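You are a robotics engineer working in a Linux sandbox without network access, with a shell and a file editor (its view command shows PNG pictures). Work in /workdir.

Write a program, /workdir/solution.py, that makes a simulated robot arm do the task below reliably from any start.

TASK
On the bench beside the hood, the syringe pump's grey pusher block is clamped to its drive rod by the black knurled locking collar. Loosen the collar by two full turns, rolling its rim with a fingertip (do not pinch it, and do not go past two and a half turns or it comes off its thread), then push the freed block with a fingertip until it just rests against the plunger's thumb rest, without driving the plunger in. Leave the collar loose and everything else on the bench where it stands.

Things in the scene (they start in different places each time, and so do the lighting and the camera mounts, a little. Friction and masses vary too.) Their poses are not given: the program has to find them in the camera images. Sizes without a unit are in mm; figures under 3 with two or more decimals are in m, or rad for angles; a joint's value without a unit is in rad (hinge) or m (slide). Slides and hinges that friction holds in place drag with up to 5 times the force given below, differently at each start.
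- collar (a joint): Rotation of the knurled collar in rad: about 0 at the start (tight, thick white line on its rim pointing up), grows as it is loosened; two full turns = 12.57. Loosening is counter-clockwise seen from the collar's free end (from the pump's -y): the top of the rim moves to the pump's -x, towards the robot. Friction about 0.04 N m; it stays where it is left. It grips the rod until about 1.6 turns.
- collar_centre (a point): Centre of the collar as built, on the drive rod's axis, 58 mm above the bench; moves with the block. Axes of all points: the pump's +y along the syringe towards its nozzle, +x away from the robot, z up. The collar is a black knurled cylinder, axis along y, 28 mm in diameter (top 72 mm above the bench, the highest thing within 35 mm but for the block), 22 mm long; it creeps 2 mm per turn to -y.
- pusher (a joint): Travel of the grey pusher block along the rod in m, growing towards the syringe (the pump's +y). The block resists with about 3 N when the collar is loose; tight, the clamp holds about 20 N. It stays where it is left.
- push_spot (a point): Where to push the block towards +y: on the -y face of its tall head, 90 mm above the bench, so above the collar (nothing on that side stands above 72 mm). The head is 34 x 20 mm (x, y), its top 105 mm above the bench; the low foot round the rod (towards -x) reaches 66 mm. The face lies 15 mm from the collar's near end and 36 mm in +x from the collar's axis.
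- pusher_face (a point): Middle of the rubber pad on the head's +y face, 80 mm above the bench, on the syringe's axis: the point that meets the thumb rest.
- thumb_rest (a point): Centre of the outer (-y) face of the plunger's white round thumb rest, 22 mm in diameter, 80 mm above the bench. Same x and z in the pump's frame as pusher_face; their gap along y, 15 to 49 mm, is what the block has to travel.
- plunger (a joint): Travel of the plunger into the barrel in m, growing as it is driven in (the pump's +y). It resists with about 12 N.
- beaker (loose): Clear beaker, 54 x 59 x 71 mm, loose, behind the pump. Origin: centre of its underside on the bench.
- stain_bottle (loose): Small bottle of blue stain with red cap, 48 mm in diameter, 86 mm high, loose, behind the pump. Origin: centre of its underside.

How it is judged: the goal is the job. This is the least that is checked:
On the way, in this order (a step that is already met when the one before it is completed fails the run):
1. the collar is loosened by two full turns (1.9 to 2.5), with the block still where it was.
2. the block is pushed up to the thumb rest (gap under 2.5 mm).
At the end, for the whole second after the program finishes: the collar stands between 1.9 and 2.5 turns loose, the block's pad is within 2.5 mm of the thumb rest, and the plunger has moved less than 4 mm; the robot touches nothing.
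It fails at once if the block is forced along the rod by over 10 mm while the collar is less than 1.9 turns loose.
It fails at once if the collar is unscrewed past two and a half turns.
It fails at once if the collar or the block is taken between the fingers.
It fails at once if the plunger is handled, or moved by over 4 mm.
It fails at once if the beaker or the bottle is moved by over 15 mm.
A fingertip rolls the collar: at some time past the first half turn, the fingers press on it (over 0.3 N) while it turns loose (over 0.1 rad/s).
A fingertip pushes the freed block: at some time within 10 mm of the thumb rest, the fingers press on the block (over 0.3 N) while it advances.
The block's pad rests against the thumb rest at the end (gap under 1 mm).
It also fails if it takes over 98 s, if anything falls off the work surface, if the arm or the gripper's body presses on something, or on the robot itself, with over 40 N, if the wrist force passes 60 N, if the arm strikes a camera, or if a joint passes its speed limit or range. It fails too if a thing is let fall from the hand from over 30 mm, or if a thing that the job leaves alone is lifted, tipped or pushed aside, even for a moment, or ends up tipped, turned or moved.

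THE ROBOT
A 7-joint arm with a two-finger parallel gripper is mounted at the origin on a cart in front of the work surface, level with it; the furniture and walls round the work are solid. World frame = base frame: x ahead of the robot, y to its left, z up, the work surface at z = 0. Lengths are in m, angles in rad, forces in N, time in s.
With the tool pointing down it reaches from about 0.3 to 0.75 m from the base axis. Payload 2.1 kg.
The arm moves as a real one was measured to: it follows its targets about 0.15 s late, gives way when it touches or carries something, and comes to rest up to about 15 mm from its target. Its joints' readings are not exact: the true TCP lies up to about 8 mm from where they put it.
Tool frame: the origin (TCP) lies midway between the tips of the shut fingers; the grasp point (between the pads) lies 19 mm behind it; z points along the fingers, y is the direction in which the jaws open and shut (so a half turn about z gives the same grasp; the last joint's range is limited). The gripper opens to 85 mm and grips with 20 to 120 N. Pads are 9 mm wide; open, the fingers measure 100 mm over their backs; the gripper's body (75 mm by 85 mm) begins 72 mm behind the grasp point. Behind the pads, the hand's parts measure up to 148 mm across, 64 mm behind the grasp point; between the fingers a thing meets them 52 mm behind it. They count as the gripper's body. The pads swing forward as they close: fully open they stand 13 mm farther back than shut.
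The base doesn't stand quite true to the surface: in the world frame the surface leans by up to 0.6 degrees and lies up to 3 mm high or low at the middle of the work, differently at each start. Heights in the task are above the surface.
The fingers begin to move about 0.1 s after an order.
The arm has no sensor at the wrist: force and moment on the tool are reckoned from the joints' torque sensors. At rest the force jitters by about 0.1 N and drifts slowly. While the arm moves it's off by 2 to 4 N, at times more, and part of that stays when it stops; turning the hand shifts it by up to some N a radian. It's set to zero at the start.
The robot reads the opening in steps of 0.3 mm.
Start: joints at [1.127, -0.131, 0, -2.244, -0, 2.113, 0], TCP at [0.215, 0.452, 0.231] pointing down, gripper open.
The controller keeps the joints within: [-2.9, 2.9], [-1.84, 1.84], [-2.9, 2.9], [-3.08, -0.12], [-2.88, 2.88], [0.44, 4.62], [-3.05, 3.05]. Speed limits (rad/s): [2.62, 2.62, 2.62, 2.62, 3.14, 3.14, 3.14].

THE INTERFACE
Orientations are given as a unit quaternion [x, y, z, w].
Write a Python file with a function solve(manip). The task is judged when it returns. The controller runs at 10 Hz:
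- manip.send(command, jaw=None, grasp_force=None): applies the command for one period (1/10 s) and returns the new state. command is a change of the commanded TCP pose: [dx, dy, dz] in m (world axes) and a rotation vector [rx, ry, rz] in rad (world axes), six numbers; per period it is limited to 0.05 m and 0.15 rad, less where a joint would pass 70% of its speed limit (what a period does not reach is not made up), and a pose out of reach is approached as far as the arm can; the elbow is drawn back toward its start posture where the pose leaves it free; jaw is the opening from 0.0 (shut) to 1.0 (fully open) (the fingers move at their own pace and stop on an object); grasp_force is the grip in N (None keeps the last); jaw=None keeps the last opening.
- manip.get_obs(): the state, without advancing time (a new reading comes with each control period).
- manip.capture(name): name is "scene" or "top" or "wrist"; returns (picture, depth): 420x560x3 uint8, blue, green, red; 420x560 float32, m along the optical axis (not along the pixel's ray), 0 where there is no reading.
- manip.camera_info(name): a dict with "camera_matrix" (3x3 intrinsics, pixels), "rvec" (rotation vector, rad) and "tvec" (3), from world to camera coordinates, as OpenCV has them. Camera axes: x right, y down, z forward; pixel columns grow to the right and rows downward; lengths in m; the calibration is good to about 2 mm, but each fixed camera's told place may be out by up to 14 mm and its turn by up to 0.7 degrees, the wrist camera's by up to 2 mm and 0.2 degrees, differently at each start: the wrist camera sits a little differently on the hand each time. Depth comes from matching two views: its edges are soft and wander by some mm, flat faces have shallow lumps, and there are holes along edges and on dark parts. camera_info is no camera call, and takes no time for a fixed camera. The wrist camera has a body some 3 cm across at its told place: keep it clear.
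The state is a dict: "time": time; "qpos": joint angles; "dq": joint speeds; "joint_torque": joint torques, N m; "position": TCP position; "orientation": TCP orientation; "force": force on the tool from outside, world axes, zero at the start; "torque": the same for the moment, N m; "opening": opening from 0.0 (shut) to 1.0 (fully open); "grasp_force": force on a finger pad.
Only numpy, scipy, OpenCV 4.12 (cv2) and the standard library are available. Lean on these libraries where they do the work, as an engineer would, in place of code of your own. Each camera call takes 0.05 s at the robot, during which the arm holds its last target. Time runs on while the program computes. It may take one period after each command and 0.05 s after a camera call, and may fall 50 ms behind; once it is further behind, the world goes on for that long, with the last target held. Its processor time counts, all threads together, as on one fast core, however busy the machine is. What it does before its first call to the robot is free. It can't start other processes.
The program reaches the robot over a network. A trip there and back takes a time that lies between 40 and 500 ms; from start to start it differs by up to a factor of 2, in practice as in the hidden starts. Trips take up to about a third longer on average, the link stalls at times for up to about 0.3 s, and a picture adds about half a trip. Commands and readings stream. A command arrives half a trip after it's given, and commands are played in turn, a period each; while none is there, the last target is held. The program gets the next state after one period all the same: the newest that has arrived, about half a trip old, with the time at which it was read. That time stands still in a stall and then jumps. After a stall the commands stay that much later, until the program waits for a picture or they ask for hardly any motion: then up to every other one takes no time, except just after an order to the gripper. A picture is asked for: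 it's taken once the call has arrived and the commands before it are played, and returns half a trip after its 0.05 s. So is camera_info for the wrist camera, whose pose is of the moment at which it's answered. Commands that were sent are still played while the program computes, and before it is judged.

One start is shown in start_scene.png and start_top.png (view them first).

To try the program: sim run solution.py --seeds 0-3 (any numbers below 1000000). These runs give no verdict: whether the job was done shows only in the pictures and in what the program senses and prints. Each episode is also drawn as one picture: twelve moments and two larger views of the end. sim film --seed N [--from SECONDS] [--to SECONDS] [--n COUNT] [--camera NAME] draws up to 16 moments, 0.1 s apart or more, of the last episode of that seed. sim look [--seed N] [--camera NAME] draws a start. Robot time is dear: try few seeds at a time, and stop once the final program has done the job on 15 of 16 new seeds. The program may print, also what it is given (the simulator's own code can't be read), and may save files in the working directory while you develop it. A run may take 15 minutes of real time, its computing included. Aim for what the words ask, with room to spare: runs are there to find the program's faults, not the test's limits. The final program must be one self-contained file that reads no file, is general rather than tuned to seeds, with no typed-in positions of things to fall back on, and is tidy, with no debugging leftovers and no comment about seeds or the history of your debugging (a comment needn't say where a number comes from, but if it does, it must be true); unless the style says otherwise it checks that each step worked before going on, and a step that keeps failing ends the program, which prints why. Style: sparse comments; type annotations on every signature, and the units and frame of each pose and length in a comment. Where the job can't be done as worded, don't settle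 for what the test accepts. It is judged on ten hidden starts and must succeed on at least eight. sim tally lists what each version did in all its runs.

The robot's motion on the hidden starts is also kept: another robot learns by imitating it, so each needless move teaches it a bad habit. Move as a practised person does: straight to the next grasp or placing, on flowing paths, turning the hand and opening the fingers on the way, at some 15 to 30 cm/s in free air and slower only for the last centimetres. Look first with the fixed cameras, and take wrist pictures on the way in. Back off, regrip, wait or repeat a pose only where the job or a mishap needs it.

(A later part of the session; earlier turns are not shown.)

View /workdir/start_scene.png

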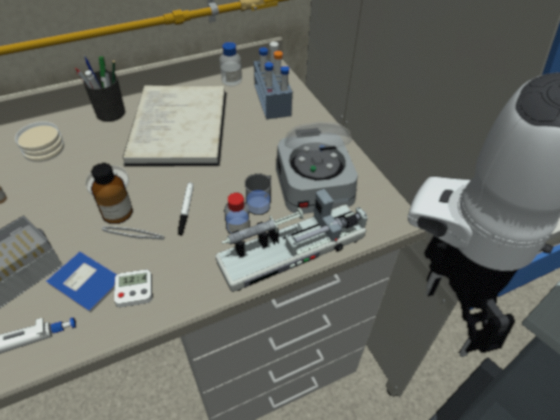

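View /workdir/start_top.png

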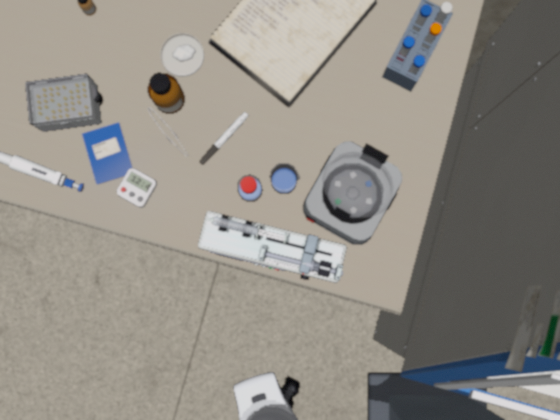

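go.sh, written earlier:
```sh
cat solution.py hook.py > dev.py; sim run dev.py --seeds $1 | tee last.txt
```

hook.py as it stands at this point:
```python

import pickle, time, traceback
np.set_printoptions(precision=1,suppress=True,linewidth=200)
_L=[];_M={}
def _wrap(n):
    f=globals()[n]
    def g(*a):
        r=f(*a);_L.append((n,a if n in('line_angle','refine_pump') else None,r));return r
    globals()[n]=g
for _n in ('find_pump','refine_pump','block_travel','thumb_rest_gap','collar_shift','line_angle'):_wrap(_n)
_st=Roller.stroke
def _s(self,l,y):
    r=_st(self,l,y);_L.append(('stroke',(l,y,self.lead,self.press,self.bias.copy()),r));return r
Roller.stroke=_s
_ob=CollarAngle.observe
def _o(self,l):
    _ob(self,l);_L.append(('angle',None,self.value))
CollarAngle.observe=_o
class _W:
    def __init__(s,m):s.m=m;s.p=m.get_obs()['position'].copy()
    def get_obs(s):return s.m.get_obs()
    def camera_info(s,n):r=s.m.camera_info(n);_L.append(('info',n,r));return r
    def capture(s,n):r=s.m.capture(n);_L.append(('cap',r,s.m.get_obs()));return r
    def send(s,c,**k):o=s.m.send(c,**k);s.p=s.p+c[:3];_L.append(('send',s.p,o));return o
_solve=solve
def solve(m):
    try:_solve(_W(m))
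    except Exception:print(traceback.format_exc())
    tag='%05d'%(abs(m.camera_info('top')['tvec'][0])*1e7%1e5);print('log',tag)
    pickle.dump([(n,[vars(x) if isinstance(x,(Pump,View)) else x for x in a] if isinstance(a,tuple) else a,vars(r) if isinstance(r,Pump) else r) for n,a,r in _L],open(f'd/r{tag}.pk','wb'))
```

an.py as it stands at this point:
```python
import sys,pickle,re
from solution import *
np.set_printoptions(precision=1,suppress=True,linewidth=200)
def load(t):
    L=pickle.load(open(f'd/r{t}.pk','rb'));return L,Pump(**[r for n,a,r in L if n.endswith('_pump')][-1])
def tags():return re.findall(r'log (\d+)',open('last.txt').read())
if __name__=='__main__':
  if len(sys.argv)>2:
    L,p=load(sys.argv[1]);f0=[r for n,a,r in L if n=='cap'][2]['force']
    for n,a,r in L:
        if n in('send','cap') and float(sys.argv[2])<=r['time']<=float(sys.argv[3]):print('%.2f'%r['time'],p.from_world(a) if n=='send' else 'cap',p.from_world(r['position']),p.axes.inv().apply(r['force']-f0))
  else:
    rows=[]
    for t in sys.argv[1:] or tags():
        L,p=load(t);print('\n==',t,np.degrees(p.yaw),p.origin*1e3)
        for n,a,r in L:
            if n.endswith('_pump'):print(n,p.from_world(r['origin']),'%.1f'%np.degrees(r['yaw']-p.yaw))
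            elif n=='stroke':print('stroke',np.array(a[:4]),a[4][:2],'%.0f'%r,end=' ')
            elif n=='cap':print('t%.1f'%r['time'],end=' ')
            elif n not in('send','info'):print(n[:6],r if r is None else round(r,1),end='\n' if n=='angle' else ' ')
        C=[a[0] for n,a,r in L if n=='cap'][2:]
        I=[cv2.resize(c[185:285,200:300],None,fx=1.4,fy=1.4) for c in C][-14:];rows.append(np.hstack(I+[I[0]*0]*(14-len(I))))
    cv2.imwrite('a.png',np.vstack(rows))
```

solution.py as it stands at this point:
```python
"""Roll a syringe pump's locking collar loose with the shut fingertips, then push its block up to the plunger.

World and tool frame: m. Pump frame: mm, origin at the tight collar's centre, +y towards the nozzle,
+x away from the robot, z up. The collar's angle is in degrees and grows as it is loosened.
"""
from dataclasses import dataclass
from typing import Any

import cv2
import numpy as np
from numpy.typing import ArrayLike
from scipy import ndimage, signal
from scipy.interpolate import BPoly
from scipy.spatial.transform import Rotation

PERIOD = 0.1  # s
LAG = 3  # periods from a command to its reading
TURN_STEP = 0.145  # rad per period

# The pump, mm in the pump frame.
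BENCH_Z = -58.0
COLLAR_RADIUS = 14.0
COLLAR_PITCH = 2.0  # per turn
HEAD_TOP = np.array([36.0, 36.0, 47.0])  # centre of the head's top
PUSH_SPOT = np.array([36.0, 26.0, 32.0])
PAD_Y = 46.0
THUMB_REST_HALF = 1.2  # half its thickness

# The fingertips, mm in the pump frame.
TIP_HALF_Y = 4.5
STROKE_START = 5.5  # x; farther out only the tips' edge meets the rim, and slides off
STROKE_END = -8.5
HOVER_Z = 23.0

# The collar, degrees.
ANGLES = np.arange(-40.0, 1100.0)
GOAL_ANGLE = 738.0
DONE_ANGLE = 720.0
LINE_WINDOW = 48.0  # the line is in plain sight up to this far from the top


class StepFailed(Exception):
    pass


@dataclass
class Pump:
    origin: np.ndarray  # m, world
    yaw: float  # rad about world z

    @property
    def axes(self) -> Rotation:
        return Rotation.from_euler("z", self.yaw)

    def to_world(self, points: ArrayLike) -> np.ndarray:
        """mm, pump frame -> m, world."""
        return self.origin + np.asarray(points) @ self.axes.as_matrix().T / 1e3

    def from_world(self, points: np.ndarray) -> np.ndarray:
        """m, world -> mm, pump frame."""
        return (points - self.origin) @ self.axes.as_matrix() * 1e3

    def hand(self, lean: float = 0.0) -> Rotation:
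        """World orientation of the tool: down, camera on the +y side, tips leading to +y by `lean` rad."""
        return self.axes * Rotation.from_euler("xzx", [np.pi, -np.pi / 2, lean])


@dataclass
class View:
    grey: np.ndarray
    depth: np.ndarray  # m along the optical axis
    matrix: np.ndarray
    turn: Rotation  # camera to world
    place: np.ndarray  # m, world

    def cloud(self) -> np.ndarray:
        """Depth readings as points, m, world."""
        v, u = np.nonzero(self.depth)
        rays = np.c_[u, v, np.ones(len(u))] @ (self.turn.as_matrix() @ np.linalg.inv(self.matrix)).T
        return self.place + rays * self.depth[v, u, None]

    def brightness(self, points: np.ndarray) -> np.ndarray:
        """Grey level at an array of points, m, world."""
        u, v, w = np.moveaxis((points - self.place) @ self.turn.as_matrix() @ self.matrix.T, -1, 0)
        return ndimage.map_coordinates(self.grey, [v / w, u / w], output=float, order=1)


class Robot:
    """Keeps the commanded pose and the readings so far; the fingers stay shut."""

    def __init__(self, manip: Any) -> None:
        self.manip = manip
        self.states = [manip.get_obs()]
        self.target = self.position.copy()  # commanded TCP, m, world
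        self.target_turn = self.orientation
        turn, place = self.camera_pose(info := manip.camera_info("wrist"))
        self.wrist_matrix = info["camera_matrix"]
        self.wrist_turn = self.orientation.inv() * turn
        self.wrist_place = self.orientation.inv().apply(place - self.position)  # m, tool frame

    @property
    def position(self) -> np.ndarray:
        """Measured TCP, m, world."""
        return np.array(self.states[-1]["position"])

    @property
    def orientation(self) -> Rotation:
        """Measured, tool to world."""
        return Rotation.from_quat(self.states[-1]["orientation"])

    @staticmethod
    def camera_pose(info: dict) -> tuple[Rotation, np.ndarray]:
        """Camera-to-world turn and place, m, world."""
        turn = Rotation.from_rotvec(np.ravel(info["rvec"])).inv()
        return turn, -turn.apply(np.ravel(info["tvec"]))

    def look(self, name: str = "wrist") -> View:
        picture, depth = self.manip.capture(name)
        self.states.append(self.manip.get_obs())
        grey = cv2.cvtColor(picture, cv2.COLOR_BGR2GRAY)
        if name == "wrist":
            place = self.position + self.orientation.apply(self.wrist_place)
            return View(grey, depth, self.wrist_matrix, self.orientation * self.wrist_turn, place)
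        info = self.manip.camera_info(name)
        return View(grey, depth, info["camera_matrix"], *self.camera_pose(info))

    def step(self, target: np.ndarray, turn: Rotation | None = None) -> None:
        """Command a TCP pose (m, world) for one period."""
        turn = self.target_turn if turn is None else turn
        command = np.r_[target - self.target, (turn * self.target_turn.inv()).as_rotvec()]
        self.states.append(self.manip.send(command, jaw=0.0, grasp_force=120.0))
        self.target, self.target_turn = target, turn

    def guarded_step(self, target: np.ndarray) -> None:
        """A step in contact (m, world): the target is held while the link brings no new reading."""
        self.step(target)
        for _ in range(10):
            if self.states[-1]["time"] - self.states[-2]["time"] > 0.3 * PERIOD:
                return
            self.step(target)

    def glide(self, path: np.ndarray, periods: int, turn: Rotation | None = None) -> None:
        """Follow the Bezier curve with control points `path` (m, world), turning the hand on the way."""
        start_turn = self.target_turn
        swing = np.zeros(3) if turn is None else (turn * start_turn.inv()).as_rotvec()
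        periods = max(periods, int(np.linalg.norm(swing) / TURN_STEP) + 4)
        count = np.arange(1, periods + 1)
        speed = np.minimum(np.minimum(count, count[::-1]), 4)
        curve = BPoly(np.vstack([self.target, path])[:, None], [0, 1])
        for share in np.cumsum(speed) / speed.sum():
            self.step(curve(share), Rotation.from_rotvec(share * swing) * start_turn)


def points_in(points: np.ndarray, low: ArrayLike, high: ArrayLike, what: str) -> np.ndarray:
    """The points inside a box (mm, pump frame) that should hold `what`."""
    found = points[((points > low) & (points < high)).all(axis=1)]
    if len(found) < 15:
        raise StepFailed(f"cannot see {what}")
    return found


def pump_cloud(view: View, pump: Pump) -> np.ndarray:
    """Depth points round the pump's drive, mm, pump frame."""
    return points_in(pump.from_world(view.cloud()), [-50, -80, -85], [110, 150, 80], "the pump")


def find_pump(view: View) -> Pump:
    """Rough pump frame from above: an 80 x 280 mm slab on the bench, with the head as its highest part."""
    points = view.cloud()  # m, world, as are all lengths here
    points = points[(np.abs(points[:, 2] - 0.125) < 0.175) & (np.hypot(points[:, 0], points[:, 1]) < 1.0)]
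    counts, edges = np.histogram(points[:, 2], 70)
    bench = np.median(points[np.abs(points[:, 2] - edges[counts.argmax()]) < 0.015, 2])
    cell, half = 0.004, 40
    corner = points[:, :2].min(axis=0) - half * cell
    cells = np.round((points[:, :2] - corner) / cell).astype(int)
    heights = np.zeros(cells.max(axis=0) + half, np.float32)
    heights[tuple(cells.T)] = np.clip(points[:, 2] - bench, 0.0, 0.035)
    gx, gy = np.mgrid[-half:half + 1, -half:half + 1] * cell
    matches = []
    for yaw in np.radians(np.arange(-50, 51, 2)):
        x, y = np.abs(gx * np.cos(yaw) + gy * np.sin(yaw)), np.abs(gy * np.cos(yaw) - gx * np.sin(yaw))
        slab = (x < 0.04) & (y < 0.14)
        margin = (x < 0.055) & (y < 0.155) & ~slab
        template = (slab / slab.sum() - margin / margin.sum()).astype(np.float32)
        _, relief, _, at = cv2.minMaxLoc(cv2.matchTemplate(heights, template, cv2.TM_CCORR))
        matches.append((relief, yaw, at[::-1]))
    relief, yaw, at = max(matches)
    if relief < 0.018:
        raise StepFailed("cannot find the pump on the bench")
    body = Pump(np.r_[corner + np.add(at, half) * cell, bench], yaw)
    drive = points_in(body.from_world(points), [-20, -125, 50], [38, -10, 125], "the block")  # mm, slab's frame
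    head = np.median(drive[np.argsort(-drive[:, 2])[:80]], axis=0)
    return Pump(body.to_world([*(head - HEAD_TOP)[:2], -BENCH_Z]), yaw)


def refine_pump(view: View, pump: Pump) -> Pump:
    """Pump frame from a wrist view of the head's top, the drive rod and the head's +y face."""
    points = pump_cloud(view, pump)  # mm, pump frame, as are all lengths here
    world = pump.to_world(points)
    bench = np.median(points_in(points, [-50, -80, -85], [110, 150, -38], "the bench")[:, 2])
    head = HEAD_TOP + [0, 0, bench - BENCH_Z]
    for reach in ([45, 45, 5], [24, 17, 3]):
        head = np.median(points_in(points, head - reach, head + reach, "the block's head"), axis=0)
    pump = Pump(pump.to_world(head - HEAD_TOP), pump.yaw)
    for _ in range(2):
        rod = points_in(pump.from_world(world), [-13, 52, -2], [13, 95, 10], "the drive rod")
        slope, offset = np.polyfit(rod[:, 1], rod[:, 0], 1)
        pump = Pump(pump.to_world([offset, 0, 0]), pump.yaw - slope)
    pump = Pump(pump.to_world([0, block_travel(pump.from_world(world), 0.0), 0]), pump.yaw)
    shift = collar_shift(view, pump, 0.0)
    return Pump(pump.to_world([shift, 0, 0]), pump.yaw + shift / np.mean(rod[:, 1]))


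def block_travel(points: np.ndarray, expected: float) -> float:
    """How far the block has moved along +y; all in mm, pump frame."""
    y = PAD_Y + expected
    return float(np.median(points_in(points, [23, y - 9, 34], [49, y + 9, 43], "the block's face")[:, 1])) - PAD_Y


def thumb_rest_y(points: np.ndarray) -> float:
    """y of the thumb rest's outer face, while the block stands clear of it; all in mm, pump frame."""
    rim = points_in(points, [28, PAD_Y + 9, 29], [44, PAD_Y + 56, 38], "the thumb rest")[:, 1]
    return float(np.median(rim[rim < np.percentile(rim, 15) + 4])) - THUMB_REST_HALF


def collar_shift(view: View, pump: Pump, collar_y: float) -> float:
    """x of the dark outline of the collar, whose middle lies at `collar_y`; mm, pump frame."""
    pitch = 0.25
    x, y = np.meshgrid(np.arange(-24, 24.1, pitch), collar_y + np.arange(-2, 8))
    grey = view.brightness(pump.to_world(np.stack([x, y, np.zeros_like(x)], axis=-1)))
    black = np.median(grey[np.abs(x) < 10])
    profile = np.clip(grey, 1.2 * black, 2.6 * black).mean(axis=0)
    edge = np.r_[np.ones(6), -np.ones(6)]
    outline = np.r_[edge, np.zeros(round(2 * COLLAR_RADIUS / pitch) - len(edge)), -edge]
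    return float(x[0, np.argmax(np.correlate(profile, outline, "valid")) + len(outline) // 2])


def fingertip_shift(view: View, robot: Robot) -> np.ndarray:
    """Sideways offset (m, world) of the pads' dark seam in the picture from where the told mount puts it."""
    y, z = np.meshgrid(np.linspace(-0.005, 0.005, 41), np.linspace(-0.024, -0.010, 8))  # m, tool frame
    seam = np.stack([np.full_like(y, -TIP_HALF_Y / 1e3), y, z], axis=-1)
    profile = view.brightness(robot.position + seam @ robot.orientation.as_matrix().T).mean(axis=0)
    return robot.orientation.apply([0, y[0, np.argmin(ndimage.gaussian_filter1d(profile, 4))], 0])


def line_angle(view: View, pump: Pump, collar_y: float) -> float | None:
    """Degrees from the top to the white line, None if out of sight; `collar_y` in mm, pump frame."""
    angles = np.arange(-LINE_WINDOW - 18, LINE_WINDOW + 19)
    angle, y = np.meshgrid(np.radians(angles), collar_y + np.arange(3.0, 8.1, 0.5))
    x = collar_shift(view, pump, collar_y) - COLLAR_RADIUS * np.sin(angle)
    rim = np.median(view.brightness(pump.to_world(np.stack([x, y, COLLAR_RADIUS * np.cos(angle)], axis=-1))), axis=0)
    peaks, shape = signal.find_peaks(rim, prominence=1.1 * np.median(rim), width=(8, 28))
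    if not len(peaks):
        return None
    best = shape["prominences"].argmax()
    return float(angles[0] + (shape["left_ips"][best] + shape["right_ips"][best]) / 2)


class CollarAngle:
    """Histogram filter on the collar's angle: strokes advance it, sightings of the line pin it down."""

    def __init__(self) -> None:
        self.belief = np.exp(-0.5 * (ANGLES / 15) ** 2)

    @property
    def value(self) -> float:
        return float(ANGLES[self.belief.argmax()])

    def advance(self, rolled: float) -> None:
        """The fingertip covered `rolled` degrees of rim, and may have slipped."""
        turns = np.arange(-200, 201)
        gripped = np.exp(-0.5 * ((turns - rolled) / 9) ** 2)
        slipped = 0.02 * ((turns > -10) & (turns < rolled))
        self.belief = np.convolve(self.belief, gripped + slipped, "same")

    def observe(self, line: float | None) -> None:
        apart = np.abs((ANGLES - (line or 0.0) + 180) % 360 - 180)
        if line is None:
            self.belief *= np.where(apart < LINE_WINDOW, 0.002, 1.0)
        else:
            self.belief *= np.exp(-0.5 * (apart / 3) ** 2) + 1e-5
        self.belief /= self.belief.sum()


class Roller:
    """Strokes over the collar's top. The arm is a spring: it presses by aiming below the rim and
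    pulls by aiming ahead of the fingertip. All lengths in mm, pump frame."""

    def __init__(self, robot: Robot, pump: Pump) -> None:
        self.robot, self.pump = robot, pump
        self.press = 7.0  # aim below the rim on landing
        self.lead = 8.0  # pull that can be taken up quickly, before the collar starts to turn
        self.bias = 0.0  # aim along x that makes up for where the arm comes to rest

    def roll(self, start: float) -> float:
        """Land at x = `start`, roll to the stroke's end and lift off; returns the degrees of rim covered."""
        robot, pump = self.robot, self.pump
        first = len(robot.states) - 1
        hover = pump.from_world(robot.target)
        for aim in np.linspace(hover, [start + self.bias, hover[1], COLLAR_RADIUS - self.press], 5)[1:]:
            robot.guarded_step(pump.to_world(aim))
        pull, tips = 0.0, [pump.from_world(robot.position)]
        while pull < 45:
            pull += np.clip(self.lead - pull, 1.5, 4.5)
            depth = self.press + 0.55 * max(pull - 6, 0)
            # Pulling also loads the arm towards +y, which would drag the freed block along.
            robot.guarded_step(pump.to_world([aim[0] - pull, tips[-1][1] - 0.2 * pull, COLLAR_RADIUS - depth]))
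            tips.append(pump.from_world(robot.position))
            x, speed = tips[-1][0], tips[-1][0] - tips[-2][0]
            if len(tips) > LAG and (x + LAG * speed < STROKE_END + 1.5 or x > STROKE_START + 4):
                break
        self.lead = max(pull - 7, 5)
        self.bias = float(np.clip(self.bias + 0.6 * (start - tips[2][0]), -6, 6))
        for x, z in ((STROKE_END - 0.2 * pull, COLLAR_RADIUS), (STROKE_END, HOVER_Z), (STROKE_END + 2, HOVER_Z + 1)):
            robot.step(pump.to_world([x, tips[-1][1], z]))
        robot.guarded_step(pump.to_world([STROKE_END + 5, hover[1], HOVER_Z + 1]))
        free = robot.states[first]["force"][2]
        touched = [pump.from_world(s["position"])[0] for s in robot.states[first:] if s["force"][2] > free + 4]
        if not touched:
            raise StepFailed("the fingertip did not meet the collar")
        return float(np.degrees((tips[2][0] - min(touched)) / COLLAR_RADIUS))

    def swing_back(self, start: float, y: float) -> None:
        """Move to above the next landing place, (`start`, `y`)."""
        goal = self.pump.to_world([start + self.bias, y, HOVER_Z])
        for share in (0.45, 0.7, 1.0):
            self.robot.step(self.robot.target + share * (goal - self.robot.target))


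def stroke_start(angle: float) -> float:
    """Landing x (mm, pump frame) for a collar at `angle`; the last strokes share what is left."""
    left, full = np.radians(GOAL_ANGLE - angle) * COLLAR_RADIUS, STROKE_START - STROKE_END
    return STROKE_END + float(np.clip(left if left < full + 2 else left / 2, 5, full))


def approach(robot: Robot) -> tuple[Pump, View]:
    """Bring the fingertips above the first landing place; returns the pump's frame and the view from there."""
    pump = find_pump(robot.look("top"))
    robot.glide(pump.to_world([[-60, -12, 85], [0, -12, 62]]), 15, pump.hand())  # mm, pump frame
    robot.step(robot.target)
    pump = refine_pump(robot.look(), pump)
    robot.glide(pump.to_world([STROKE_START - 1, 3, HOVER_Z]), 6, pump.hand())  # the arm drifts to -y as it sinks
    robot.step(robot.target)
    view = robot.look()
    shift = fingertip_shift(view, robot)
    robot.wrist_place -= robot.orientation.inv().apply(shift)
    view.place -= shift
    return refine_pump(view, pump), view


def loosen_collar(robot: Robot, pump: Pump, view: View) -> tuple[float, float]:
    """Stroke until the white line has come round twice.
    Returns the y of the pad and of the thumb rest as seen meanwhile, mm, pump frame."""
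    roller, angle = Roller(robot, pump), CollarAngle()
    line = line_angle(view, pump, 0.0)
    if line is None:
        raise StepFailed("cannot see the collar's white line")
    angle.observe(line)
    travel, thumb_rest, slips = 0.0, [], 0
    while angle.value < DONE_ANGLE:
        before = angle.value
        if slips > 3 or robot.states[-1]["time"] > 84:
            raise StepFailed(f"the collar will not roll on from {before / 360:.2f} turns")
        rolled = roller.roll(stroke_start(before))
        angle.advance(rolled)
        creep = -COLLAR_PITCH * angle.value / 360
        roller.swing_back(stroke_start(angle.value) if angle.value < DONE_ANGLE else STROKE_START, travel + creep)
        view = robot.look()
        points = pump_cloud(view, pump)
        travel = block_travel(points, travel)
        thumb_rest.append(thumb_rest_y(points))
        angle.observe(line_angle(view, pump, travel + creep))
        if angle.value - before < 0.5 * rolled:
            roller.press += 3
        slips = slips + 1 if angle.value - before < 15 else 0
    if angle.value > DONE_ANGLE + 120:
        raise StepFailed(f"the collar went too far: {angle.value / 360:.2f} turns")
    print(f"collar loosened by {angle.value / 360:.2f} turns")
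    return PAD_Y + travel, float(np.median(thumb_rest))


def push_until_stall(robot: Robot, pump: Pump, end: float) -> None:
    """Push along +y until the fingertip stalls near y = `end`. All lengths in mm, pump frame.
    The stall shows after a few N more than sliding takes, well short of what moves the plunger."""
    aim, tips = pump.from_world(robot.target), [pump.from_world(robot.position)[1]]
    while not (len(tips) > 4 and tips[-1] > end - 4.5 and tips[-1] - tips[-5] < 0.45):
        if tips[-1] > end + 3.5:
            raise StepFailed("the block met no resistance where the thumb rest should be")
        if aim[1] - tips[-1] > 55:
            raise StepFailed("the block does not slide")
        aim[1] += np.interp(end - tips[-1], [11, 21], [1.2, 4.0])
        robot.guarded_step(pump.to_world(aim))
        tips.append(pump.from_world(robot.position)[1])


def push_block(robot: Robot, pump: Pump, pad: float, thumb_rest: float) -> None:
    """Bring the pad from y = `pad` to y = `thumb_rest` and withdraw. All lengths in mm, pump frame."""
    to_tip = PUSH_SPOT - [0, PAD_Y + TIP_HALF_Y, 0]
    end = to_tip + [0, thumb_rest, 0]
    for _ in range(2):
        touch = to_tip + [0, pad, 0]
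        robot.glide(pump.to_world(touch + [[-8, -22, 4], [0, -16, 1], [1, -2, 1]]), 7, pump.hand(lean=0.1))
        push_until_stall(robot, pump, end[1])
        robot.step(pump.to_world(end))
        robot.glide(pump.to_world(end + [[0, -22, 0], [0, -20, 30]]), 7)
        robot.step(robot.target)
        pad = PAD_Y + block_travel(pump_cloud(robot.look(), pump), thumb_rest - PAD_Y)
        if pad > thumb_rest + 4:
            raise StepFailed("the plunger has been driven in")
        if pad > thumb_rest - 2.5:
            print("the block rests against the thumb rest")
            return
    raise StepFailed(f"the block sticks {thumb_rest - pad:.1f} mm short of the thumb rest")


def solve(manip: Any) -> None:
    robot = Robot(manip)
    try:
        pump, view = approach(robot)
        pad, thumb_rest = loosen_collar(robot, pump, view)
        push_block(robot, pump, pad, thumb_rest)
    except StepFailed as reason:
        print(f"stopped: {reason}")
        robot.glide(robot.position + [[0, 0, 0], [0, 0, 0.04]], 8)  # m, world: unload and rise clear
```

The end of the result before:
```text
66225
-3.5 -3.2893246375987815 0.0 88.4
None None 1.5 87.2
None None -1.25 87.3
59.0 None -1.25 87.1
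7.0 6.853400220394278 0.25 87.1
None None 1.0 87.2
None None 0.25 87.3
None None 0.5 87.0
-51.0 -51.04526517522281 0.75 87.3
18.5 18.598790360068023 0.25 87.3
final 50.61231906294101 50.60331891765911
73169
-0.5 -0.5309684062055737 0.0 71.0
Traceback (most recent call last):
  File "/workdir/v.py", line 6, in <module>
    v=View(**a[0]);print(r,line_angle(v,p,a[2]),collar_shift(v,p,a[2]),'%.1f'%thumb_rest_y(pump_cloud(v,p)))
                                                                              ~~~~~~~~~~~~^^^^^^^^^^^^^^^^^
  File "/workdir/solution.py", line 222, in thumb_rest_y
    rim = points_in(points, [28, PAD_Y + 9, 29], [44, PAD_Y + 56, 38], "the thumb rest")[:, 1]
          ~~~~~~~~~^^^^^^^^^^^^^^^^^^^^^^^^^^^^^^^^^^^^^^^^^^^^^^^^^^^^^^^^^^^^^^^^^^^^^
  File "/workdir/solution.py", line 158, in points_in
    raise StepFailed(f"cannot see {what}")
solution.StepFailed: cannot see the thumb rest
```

```bash
cd /workdir; cat > v2.py <<'E'
from an import *
rows=[]
for t in tags():
    L,p=load(t);print(t);I=[]
    for n,a,r in L:
        if n=='line_angle':
            v=View(**a[0]);P=pump_cloud(v,p);Q=points_in(P,[26,54,18],[46,110,40],'');e=np.sort(Q[:,1])[15]
            near=Q[Q[:,1]<e+6];top=near[np.argsort(-near[:,2])[:40]]
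            print(r,line_angle(v,p,a[2]),np.array([e,np.median(top[:,1]),np.median(top[:,2]),np.median(points_in(P,[26,30,40],[46,42,55],'')[:,2]),block_travel(P,0)]))
            x,y=np.meshgrid(np.arange(18,54,.15),np.arange(100,40,-.15));W=p.to_world(np.stack([x,y,x*0+28],-1))
            g=cv2.cvtColor(v.brightness(W).astype(np.uint8),8);s=g*0
            for q in points_in(P,[26,40,5],[46,100,40],''):s[min(399,int((100-q[1])/.15)),int((q[2]-5)/.15)]=255
            I+=[g,s]
    rows.append(np.hstack(I[2:10]))
cv2.imwrite('a.png',np.vstack(rows))
E
python3 v2.py
```

View /workdir/a.png

```text
66225
-3.5 -3.2893246375987815 [88.4 89.1 33.7 47.2  0. ]
None None [87.5 88.5 29.7 43.7 -1.9]
None None [87.5 88.4 31.8 45.8 -1.2]
59.0 None [87.1 88.3 30.6 44.7 -1.8]
7.0 6.853400220394278 [87.  88.4 31.4 45.1 -1.8]
None None [87.2 88.2 30.4 44.4 -1.7]
None None [87.  88.5 30.7 44.7 -1.2]
None None [86.8 88.2 30.  43.7 -1.6]
-51.0 -51.04526517522281 [87.1 88.5 30.5 44.5 -0.7]
18.5 18.598790360068023 [87.2 88.4 31.2 45.1 -0.2]
73169
-0.5 -0.5309684062055737 [70.5 72.2 32.8 47.2  0.2]
None None [68.4 70.  28.5 43.2 -3. ]
None None [69.1 70.4 30.7 45.4 -1.3]
None None [69.3 70.7 28.7 43.4 -2.1]
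13.5 13.922314012165316 [69.2 70.5 29.7 44.5 -1.5]
None None [69.2 70.8 29.3 44.1 -1.6]
None None [69.4 70.9 29.4 44.  -1.3]
-35.0 -35.074364938542445 [69.7 70.7 29.7 44.5 -1.2]
50.0 49.93458662426205 [69.3 70.6 30.1 44.8 -1.3]
22893
4.5 2.4290173050098645 [74.4 76.2 33.2 47.2  0. ]
9.5 9.535277830108669 [73.6 75.3 32.  46.1 -1. ]
None None [73.6 75.4 31.6 45.9 -0.9]
None None [73.4 74.7 30.8 45.1 -1.4]
None None [73.7 75.  31.4 45.8 -1.2]
None None [74.1 75.4 31.  45.3 -0.8]
None None [72.6 73.7 32.3 46.3 -2.4]
None None [72.8 74.2 32.4 46.7 -1.8]
None None [72.  73.7 32.1 46.3 -2.4]
```

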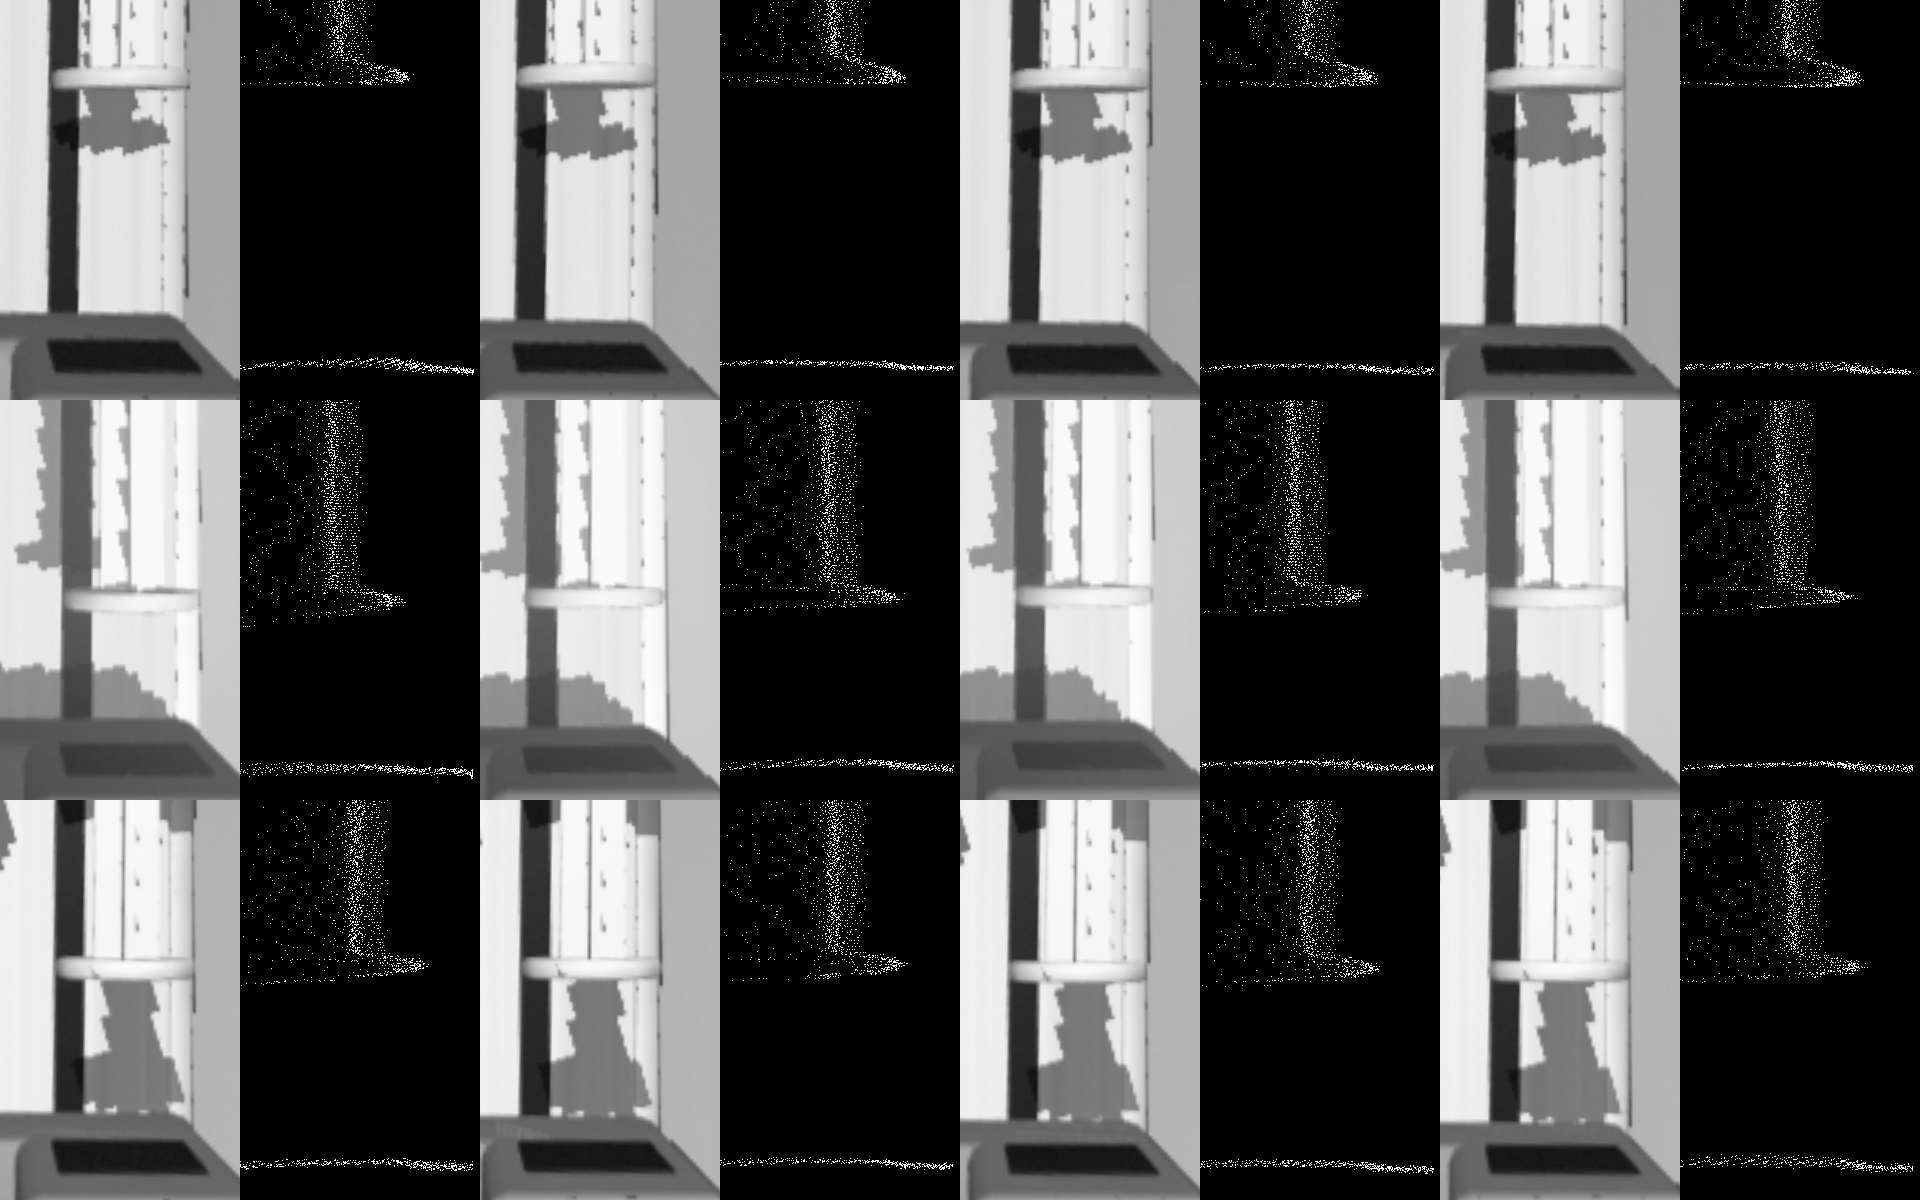

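```bash
cd /workdir; python3 - <<'E'
s=open('solution.py').read()
i=s.index("    rim = points_in(points, [28, PAD_Y + 9");j=s.index("\n\ndef collar_shift")
s=s[:i]+'''    plunger = points_in(points, [26, PAD_Y + 8, 18], [46, PAD_Y + 65, 40], "the plunger")
    return float(np.sort(plunger[:, 1])[14])  # its near edge, less any stray points
'''+s[j:]
s=s.replace("THUMB_REST_HALF = 1.2  # half its thickness\n","")
open('solution.py','w').write(s)
E
sed -i 's/\[-14:\]/[-16:]/;s/(14-len/(16-len/;s/fx=1.4,fy=1.4/fx=1.2,fy=1.2/' an.py
python3 - <<'E'
s=open('/workdir/hook.py').read()
s=s.replace("Roller.stroke","Roller.roll").replace("self,l,y","self,l").replace("(l,y,self.lead,self.press,self.bias.copy())","(l,self.lead,self.press,self.bias)").replace("thumb_rest_gap","thumb_rest_y")
open('/workdir/hook.py','w').write(s)
s=open('/workdir/an.py').read().replace("a[4][:2],","")
open('/workdir/an.py','w').write(s)
E
sh go.sh 1-3; python3 an.py; python3 an.py $(grep -o 'log [0-9]*' last.txt | sed -n 2p | cut -c5-) 3.5 12
```

```text
seed 1: ran (47.09 s, 0.17 s of it while the program computed)
  peaks (forces smoothed over 0.04 s; joint_speed as a share of its limit): {'wrist_N': 17.07, 'joint_speed': 0.4}
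  printed:
    collar loosened by 2.03 turns
    the block rests against the thumb rest
    log 73169
seed 2: ran (47.54 s, 0.16 s of it while the program computed)
  peaks (forces smoothed over 0.04 s; joint_speed as a share of its limit): {'wrist_N': 16.69, 'joint_speed': 0.42}
  printed:
    collar loosened by 2.08 turns
    the block rests against the thumb rest
    log 22893
seed 3: ran (47.07 s, 0.14 s of it while the program computed)
  peaks (forces smoothed over 0.04 s; joint_speed as a share of its limit): {'wrist_N': 17.01, 'joint_speed': 0.41}
  printed:
    collar loosened by 2.00 turns
    the block rests against the thumb rest
    log 17393
seed 1 drawn, picture: /workdir/pics/film_14_1.png
seed 2 drawn, picture: /workdir/pics/film_14_2.png
seed 3 drawn, picture: /workdir/pics/film_14_3.png
3 run

== 73169 -12.18516780520972 [477.3 418.9 162.7]
t0.2 find_pump [-15.4  14.1 -15.4] -1.8
t3.0 block_ -1.9 collar -0.8 refine_pump [-0.6 -1.3  1. ] -1.3
t3.9 block_ -2.8 collar -0.8 refine_pump [0. 0. 0.] 0.0
collar 0.0 line_a 0.1 angle 0.0
stroke [ 5.5 13.   7.   1.7] 40 t6.2 block_ -1.6 thumb_ 68.3 collar 3.0 line_a 38.7 angle 39.0
stroke [ 5.5 13.5  7.   1.8] 42 t8.2 block_ -1.9 thumb_ 67.9 collar 2.0 line_a None angle 80.0
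stroke [ 5.5 14.   7.   1.7] 44 t10.3 block_ -1.4 thumb_ 68.3 collar 2.5 line_a None angle 124.0
stroke [ 5.5 14.   7.   1.2] 45 t12.4 block_ -1.5 thumb_ 68.3 collar 2.0 line_a None angle 168.0
stroke [ 5.5 14.   7.   1.4] 42 t14.5 block_ -1.5 thumb_ 68.4 collar 2.2 line_a None angle 210.0
stroke [ 5.5 14.   7.   1.5] 43 t16.6 block_ -1.7 thumb_ 68.5 collar 2.2 line_a None angle 252.0
stroke [ 5.5 15.5  7.   1.5] 48 t18.8 block_ -1.5 thumb_ 69.0 collar 1.8 line_a None angle 299.0
stroke [ 5.5 13.   7.   1.5] 38 t20.8 block_ -1.7 thumb_ 68.6 collar 2.5 line_a -30.9 angle 329.0
stroke [ 5.5 15.   7.   1.4] 45 t23.0 block_ -1.7 thumb_ 68.4 collar 2.5 line_a 14.4 angle 374.0
stroke [ 5.5 14.   7.   1.4] 42 t25.1 block_ -1.8 thumb_ 68.6 collar 4.5 line_a None angle 416.0
stroke [ 5.5 14.   7.   1.4] 42 t27.2 block_ -1.6 thumb_ 68.5 collar 2.2 line_a None angle 460.0
stroke [ 5.5 15.5  7.   1.3] 47 t29.4 block_ -1.5 thumb_ 69.0 collar 2.2 line_a None angle 507.0
stroke [ 5.5 13.   7.   1.3] 38 t31.3 block_ -1.6 thumb_ 68.6 collar 2.2 line_a None angle 545.0
stroke [ 5.5 15.   7.   1.3] 45 t33.5 block_ -1.7 thumb_ 68.6 collar 2.0 line_a None angle 589.0
stroke [ 5.5 14.   7.   1.3] 42 t35.6 block_ -1.7 thumb_ 68.7 collar 2.0 line_a None angle 630.0
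stroke [ 4.7 14.   7.   1.4] 41 t37.7 block_ -1.4 thumb_ 68.7 collar 0.8 line_a None angle 671.0
stroke [-0.3 11.   7.   1.5] 31 t39.6 block_ -1.3 thumb_ 68.9 collar 1.5 line_a -27.8 angle 692.0
stroke [ 2.7 13.   7.   1.1] 41 t41.8 block_ -1.6 thumb_ 68.8 collar 2.0 line_a 12.4 angle 732.0
t45.7 block_ 23.0 
== 22893 -16.9036384756199 [465.7 374.3 159.4]
t0.2 find_pump [1.5 6.  9.2] -1.1
t3.0 block_ -0.8 collar 0.0 refine_pump [ 2.  -0.5  1.9] -1.6
t3.9 block_ -2.4 collar 0.0 refine_pump [0. 0. 0.] 0.0
collar 0.0 line_a 4.4 angle 4.0
stroke [ 5.5 13.   7.   0.1] 47 t6.1 block_ -1.8 thumb_ 72.3 collar 2.0 line_a 52.6 angle 53.0
stroke [ 5.5 12.   7.   0.7] 40 t8.1 block_ -1.9 thumb_ 72.4 collar 2.0 line_a None angle 92.0
stroke [ 5.5 12.5  7.   1.2] 40 t10.4 block_ -1.0 thumb_ 73.1 collar 2.5 line_a None angle 131.0
stroke [ 5.5 13.   7.   1.3] 42 t12.4 block_ -1.1 thumb_ 73.2 collar 2.5 line_a None angle 173.0
stroke [ 5.5 15.   7.   1.5] 46 t14.6 block_ -1.6 thumb_ 72.6 collar 2.8 line_a None angle 219.0
stroke [ 5.5 14.   7.   1.5] 42 t16.7 block_ -1.6 thumb_ 72.8 collar 2.8 line_a None angle 260.0
stroke [ 5.5 15.5  7.   1.4] 49 t19.2 block_ -1.6 thumb_ 72.9 collar 1.5 line_a None angle 308.0
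stroke [ 5.5 14.5  7.   1.3] 45 t21.3 block_ -1.5 thumb_ 72.6 collar 2.8 line_a -16.6 angle 343.0
stroke [ 5.5 14.   7.   1.3] 43 t23.3 block_ -1.4 thumb_ 72.9 collar 2.8 line_a 27.5 angle 387.0
stroke [ 5.5 15.5  7.   1.3] 49 t25.6 block_ -1.3 thumb_ 73.3 collar 3.0 line_a None angle 436.0
stroke [ 5.5 14.5  7.   1.3] 45 t27.7 block_ -1.5 thumb_ 72.7 collar 2.8 line_a None angle 480.0
stroke [ 5.5 14.   7.   1.3] 43 t29.8 block_ -1.5 thumb_ 72.5 collar 2.8 line_a None angle 523.0
stroke [ 5.5 11.   7.   1.3] 30 t31.8 block_ -1.7 thumb_ 72.4 collar 3.0 line_a None angle 552.0
stroke [ 5.5 14.5  7.   1.4] 43 t34.1 block_ -1.5 thumb_ 72.9 collar 2.8 line_a None angle 595.0
stroke [ 5.5 15.5  7.   1.3] 49 t36.3 block_ -1.3 thumb_ 73.1 collar 1.2 line_a None angle 643.0
stroke [ 3.1 13.   7.   1.4] 36 t38.4 block_ -1.4 thumb_ 73.0 collar 3.2 line_a -52.3 angle 668.0
stroke [ 0.1 10.5  7.  -1.7] 49 t40.3 block_ -0.3 thumb_ 74.5 collar -0.5 line_a -5.2 angle 715.0
stroke [-2.9  8.   7.  -0.7] 30 t42.2 block_ -0.4 thumb_ 73.9 collar 1.2 line_a 29.9 angle 749.0
t46.1 block_ 27.6 
== 17393 -14.141144105019235 [469.4 370.6 157.6]
t0.2 find_pump [ -9.  -10.9   1.4] -1.9
t3.0 block_ -0.7 collar 0.2 refine_pump [ 0.7 -2.3  1.9] -1.3
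t3.8 block_ -2.0 collar 0.2 refine_pump [0. 0. 0.] 0.0
collar 0.0 line_a 9.7 angle 9.0
stroke [ 5.5 14.5  7.   0.5] 46 t6.2 block_ -3.1 thumb_ 79.8 collar 4.2 line_a None angle 56.0
stroke [ 5.5 14.   7.   0.3] 54 t8.4 block_ -4.0 thumb_ 79.2 collar 0.2 line_a None angle 111.0
stroke [ 5.5 12.5  7.   0.7] 40 t10.4 block_ -3.4 thumb_ 79.6 collar 1.0 line_a None angle 152.0
stroke [ 5.5 14.5  7.   1.2] 44 t12.6 block_ -3.2 thumb_ 79.8 collar 1.0 line_a None angle 196.0
stroke [ 5.5 14.   7.   1.4] 41 t14.7 block_ -3.3 thumb_ 79.7 collar 1.0 line_a None angle 236.0
stroke [ 5.5 14.   7.   1.5] 41 t16.8 block_ -3.4 thumb_ 79.4 collar 1.2 line_a None angle 277.0
stroke [ 5.5 14.   7.   1.4] 42 t18.8 block_ -3.5 thumb_ 79.4 collar -1.5 line_a None angle 312.0
stroke [ 5.5 14.   7.   1.4] 41 t20.9 block_ -3.5 thumb_ 79.3 collar 1.2 line_a -17.5 angle 342.0
stroke [ 5.5 14.   7.   1.4] 41 t23.0 block_ -3.2 thumb_ 79.5 collar 1.2 line_a 24.3 angle 384.0
stroke [ 5.5 14.   7.   1.4] 41 t25.0 block_ -3.2 thumb_ 79.5 collar 1.8 line_a None angle 425.0
stroke [ 5.5 14.   7.   1.4] 41 t27.1 block_ -3.4 thumb_ 79.3 collar 1.2 line_a None angle 466.0
stroke [ 5.5 14.   7.   1.3] 41 t29.2 block_ -3.5 thumb_ 79.3 collar 1.0 line_a None angle 507.0
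stroke [ 5.5 14.   7.   1.3] 40 t31.3 block_ -3.3 thumb_ 79.3 collar 1.2 line_a None angle 547.0
stroke [ 5.5 14.   7.   1.3] 41 t33.3 block_ -3.2 thumb_ 79.4 collar 1.0 line_a None angle 587.0
stroke [ 5.5 14.   7.   1.3] 40 t35.4 block_ -3.3 thumb_ 79.5 collar 1.0 line_a None angle 626.0
stroke [ 5.2 14.   7.   1.3] 41 t37.5 block_ -3.0 thumb_ 79.7 collar -1.2 line_a None angle 666.0
stroke [ 0.3 11.   7.   1.5] 28 t39.3 block_ -3.0 thumb_ 79.4 collar 1.0 line_a -38.1 angle 682.0
stroke [ 5.2 14.5  7.   1.9] 39 t41.6 block_ -3.3 thumb_ 79.1 collar 1.2 line_a 0.2 angle 720.0
t45.7 block_ 33.5 3.59 [ 6.6  2.4 24.9] [ 2.9 -9.  39.9] [ 2.7 -1.   0.8]
3.69 [ 6.6  2.4 24.9] [ 4.2 -7.  28.9] [ 1.3 -0.7 -1.3]
3.87 cap [ 5.6 -5.2 20.7] [0. 0. 0.]
3.97 [ 6.3  2.4 20.4] [ 6.  -4.7 21.3] [ 0.2 -0.3  0.4]
4.07 [ 6.1  2.4 15.9] [ 6.3 -4.4 21.7] [ 1.2 -0.5  0.2]
4.16 [ 5.8  2.4 11.5] [ 6.  -4.2 21.4] [ 0.9 -1.1  0.6]
4.26 [5.5 2.4 7. ] [ 5.5 -4.  19.3] [ 1.5 -0.4  0.9]
4.36 [ 1.  -4.9  7. ] [ 5.3 -3.8 14.9] [ 1.  -3.9 18.8]
4.47 [-2.5 -5.4  5.9] [ 5.3 -3.9 15.2] [ 2.4 -0.5 11.7]
4.56 [-4.  -5.8  5.1] [ 5.2 -4.1 15.1] [ 3.2  1.7 12.4]
4.67 [-5.5 -6.3  4.3] [ 4.8 -4.1 15.1] [ 5.5  0.9 11.6]
4.76 [-7.  -6.6  3.4] [ 4.6 -4.1 15.1] [ 6.7  0.8 11.4]
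4.86 [-8.5 -6.9  2.6] [ 4.1 -4.1 15.1] [ 7.4  0.7 12. ]
4.96 [-10.   -7.2   1.8] [ 2.7 -4.1 15.1] [ 6.2 -0.3 12.3]
5.07 [-11.5  -7.5   1. ] [ 0.4 -4.1 15.1] [ 5.6 -0.3 12.2]
5.16 [-13.   -7.8   0.1] [-1.1 -4.2 15.1] [ 5.7 -0.5 13.4]
5.26 [-14.5  -8.2  -0.7] [-2.8 -4.2 15.1] [ 4.7 -1.2 13.8]
5.36 [-12.5  -4.2  14. ] [-4.6 -4.2 15. ] [ 3.4 -1.1 15.2]
5.47 [-8.5 -4.2 23. ] [-6.2 -4.1 15.3] [ 3.  -1.3 10.3]
5.56 [-6.5 -4.2 24. ] [-6.5 -3.8 15.8] [ 2.  -2.2  3.7]
5.67 [-3.5  2.4 24. ] [-6.4 -3.6 16.5] [ 0.1 -0.5 -0.6]
5.77 [ 0.6  1.2 23.5] [-5.7 -2.5 18. ] [ 0.7 -1.6 -0.1]
5.86 [ 4.1  0.2 23.2] [-4.1 -0.5 20.5] [ 0.4 -1.1 -0.4]
5.96 [ 5.6 -0.3 23. ] [-1.5  0.9 22.9] [-0.7  0.3 -0.3]
6.13 cap [ 4.6 -1.3 22. ] [ 0.6 -0.3 -1. ]
6.23 [ 5.6 -0.3 19. ] [ 6.3 -1.9 20.9] [ 1.9 -0.1 -1. ]
6.33 [ 5.6 -0.3 15. ] [ 6.  -1.2 20.6] [ 2.9 -0.8 -1.4]
6.44 [ 5.6 -0.3 11. ] [ 5.  -0.9 19.3] [ 1.2 -0.9 -0.7]
6.53 [ 5.6 -0.3  7. ] [ 4.5 -1.5 16.4] [ 0.9 -1.4 -0.7]
6.63 [ 1.1 -2.4  7. ] [ 4.6 -1.5 15.6] [-2.1 -2.5  5.4]
6.72 [-3.4 -3.3  5.3] [ 4.5 -1.5 15.5] [-1.5 -3.   7.7]
6.83 [-7.4 -4.1  3.1] [ 4.1 -1.5 15.3] [ 1.  -4.1  9.8]
6.94 [-8.9 -4.4  2.3] [ 3.7 -1.5 15.1] [ 3.5 -3.2 11.4]
7.04 [-10.4  -4.7   1.5] [ 2.8 -1.6 15.1] [ 4.3 -3.4 13.3]
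7.13 [-11.9  -5.1   0.7] [ 0.9 -1.7 15.1] [ 4.2 -2.8 13.6]
7.23 [-13.4  -5.5  -0.2] [-1.2 -1.7 15.2] [ 2.7 -2.7 13.8]
7.33 [-12.3  -1.7  14. ] [-3.3 -1.8 15.1] [ 2.5 -1.4 13.5]
7.43 [-8.5 -1.7 23. ] [-5.2 -1.7 15.3] [ 3.3 -1.1 11.2]
7.53 [-6.5 -1.7 24. ] [-5.6 -1.4 15.9] [ 2.6 -2.3  2. ]
7.63 [-3.5 -0.3 24. ] [-6.1 -0.8 16.4] [-0.5 -0.4 -2. ]
7.73 [ 0.9 -1.2 23.5] [-6.2  0.3 17.7] [ 0.  -0.5 -2.5]
7.83 [ 4.6 -1.9 23.2] [-4.2  0.9 19.4] [ 0.2 -0.2 -2. ]
7.93 [ 6.2 -2.3 23. ] [-0.8  0.1 20.6] [ 0.5 -1.3 -1.4]
8.11 cap [ 5.  -3.  21.4] [ 1.  -0.2 -0.1]
8.21 [ 6.2 -2.3 19. ] [ 6.  -3.5 21.4] [ 0.3 -0.3 -0.8]
8.31 [ 6.2 -2.3 15. ] [ 5.7 -3.2 21.2] [-0.1 -0.2 -1.1]
8.41 [ 6.2 -2.3 11. ] [ 5.2 -3.3 19.7] [ 1.1 -0.1 -0.3]
8.52 [ 6.2 -2.3  7. ] [ 4.5 -4.2 15.7] [ 1.1 -1.1  2.2]
8.62 [ 1.7 -5.1  7. ] [ 4.7 -4.  15.5] [-1.2 -4.2  7. ]
8.72 [-2.8 -5.8  5.3] [ 4.6 -4.  15.4] [-0.7 -4.8  7.5]
8.81 [-5.8 -6.4  3.7] [ 4.3 -4.  15.2] [ 1.9 -5.6  9.9]
8.91 [-7.3 -6.7  2.9] [ 3.9 -4.1 15.1] [ 4.7 -4.  10.3]
9.02 [-8.8 -7.1  2. ] [ 3.3 -4.1 15.1] [ 5.2 -3.7 11.8]
9.11 [-10.3  -7.4   1.2] [ 2.  -4.2 15.1] [ 4.5 -2.2 12.2]
9.22 [-11.8  -7.8   0.4] [-0.  -4.3 15.1] [ 5.  -3.1 11.9]
9.32 [-13.3  -8.2  -0.4] [-1.8 -4.3 15.1] [ 4.3 -2.6 12.7]
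9.42 [-12.4  -4.3  14. ] [-3.8 -4.4 15. ] [ 3.8 -2.2 13.8]
9.51 [-8.5 -4.3 23. ] [-5.1 -4.3 15.2] [ 3.8 -2.7 11.2]
9.62 [-6.5 -4.3 24. ] [-5.6 -3.9 15.9] [ 2.5 -4.   2. ]
9.62 [-3.5 -2.3 24. ] [-5.6 -3.9 15.9] [ 2.5 -4.   2. ]
9.81 [-3.5 -2.3 24. ] [-6.1 -2.6 17.7] [-0.4 -1.2 -0.9]
9.91 [ 1.1 -2.4 23.5] [-5.4 -2.1 18.9] [ 0.3 -1.7 -2.7]
10.02 [ 5.1 -2.5 23.2] [-4.1 -1.6 20.1] [ 0.1 -1.5 -2. ]
10.12 [ 6.7 -2.6 23. ] [-3.  -1.6 20.7] [ 0.9 -1.  -2.9]
10.37 cap [ 4.4 -3.7 22. ] [ 0.9 -1.3 -2.1]
10.47 [ 6.7 -2.6 19. ] [ 5.9 -3.6 21.6] [ 0.6 -1.3 -2.5]
10.57 [ 6.7 -2.6 15. ] [ 6.  -3.4 20.9] [ 0.6 -1.5 -2. ]
10.68 [ 6.7 -2.6 11. ] [ 5.8 -3.8 19.1] [ 1.2  0.7 -0.7]
10.77 [ 6.7 -2.6  7. ] [ 5.3 -4.5 16. ] [ 1.6 -0.5 -0.9]
10.87 [ 2.2 -5.4  7. ] [ 5.4 -4.4 15.5] [-0.9 -4.3  5.5]
10.97 [-2.3 -6.2  5.3] [ 5.4 -4.4 15.4] [-0.5 -4.7  7.2]
11.07 [-5.8 -6.9  3.4] [ 5.1 -4.4 15.2] [ 1.4 -5.3  9.5]
11.18 [-7.3 -7.2  2.6] [ 4.7 -4.5 15. ] [ 4.6 -3.8 10.5]
11.28 [-8.8 -7.6  1.8] [ 4.1 -4.6 15. ] [ 5.3 -2.7 12.8]
11.37 [-10.3  -8.    1. ] [ 2.9 -4.6 15. ] [ 4.7 -3.2 12.7]
11.47 [-11.8  -8.3   0.1] [ 0.8 -4.7 15. ] [ 4.4 -3.2 13.3]
11.57 [-13.3  -8.7  -0.7] [-1.3 -4.8 15.1] [ 4.1 -1.6 12.4]
11.67 [-12.5  -4.8  14. ] [-2.9 -4.8 15. ] [ 4.7 -1.8 13. ]
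11.78 [-8.5 -4.8 23. ] [-4.5 -4.7 15.3] [ 5.4 -1.2  9.7]
11.87 [-6.5 -4.8 24. ] [-5.  -4.3 15.8] [ 5.1 -2.9  2.6]
11.97 [-3.5 -2.6 24. ] [-5.5 -3.8 16.4] [ 2.4 -0.5 -0.2]
```

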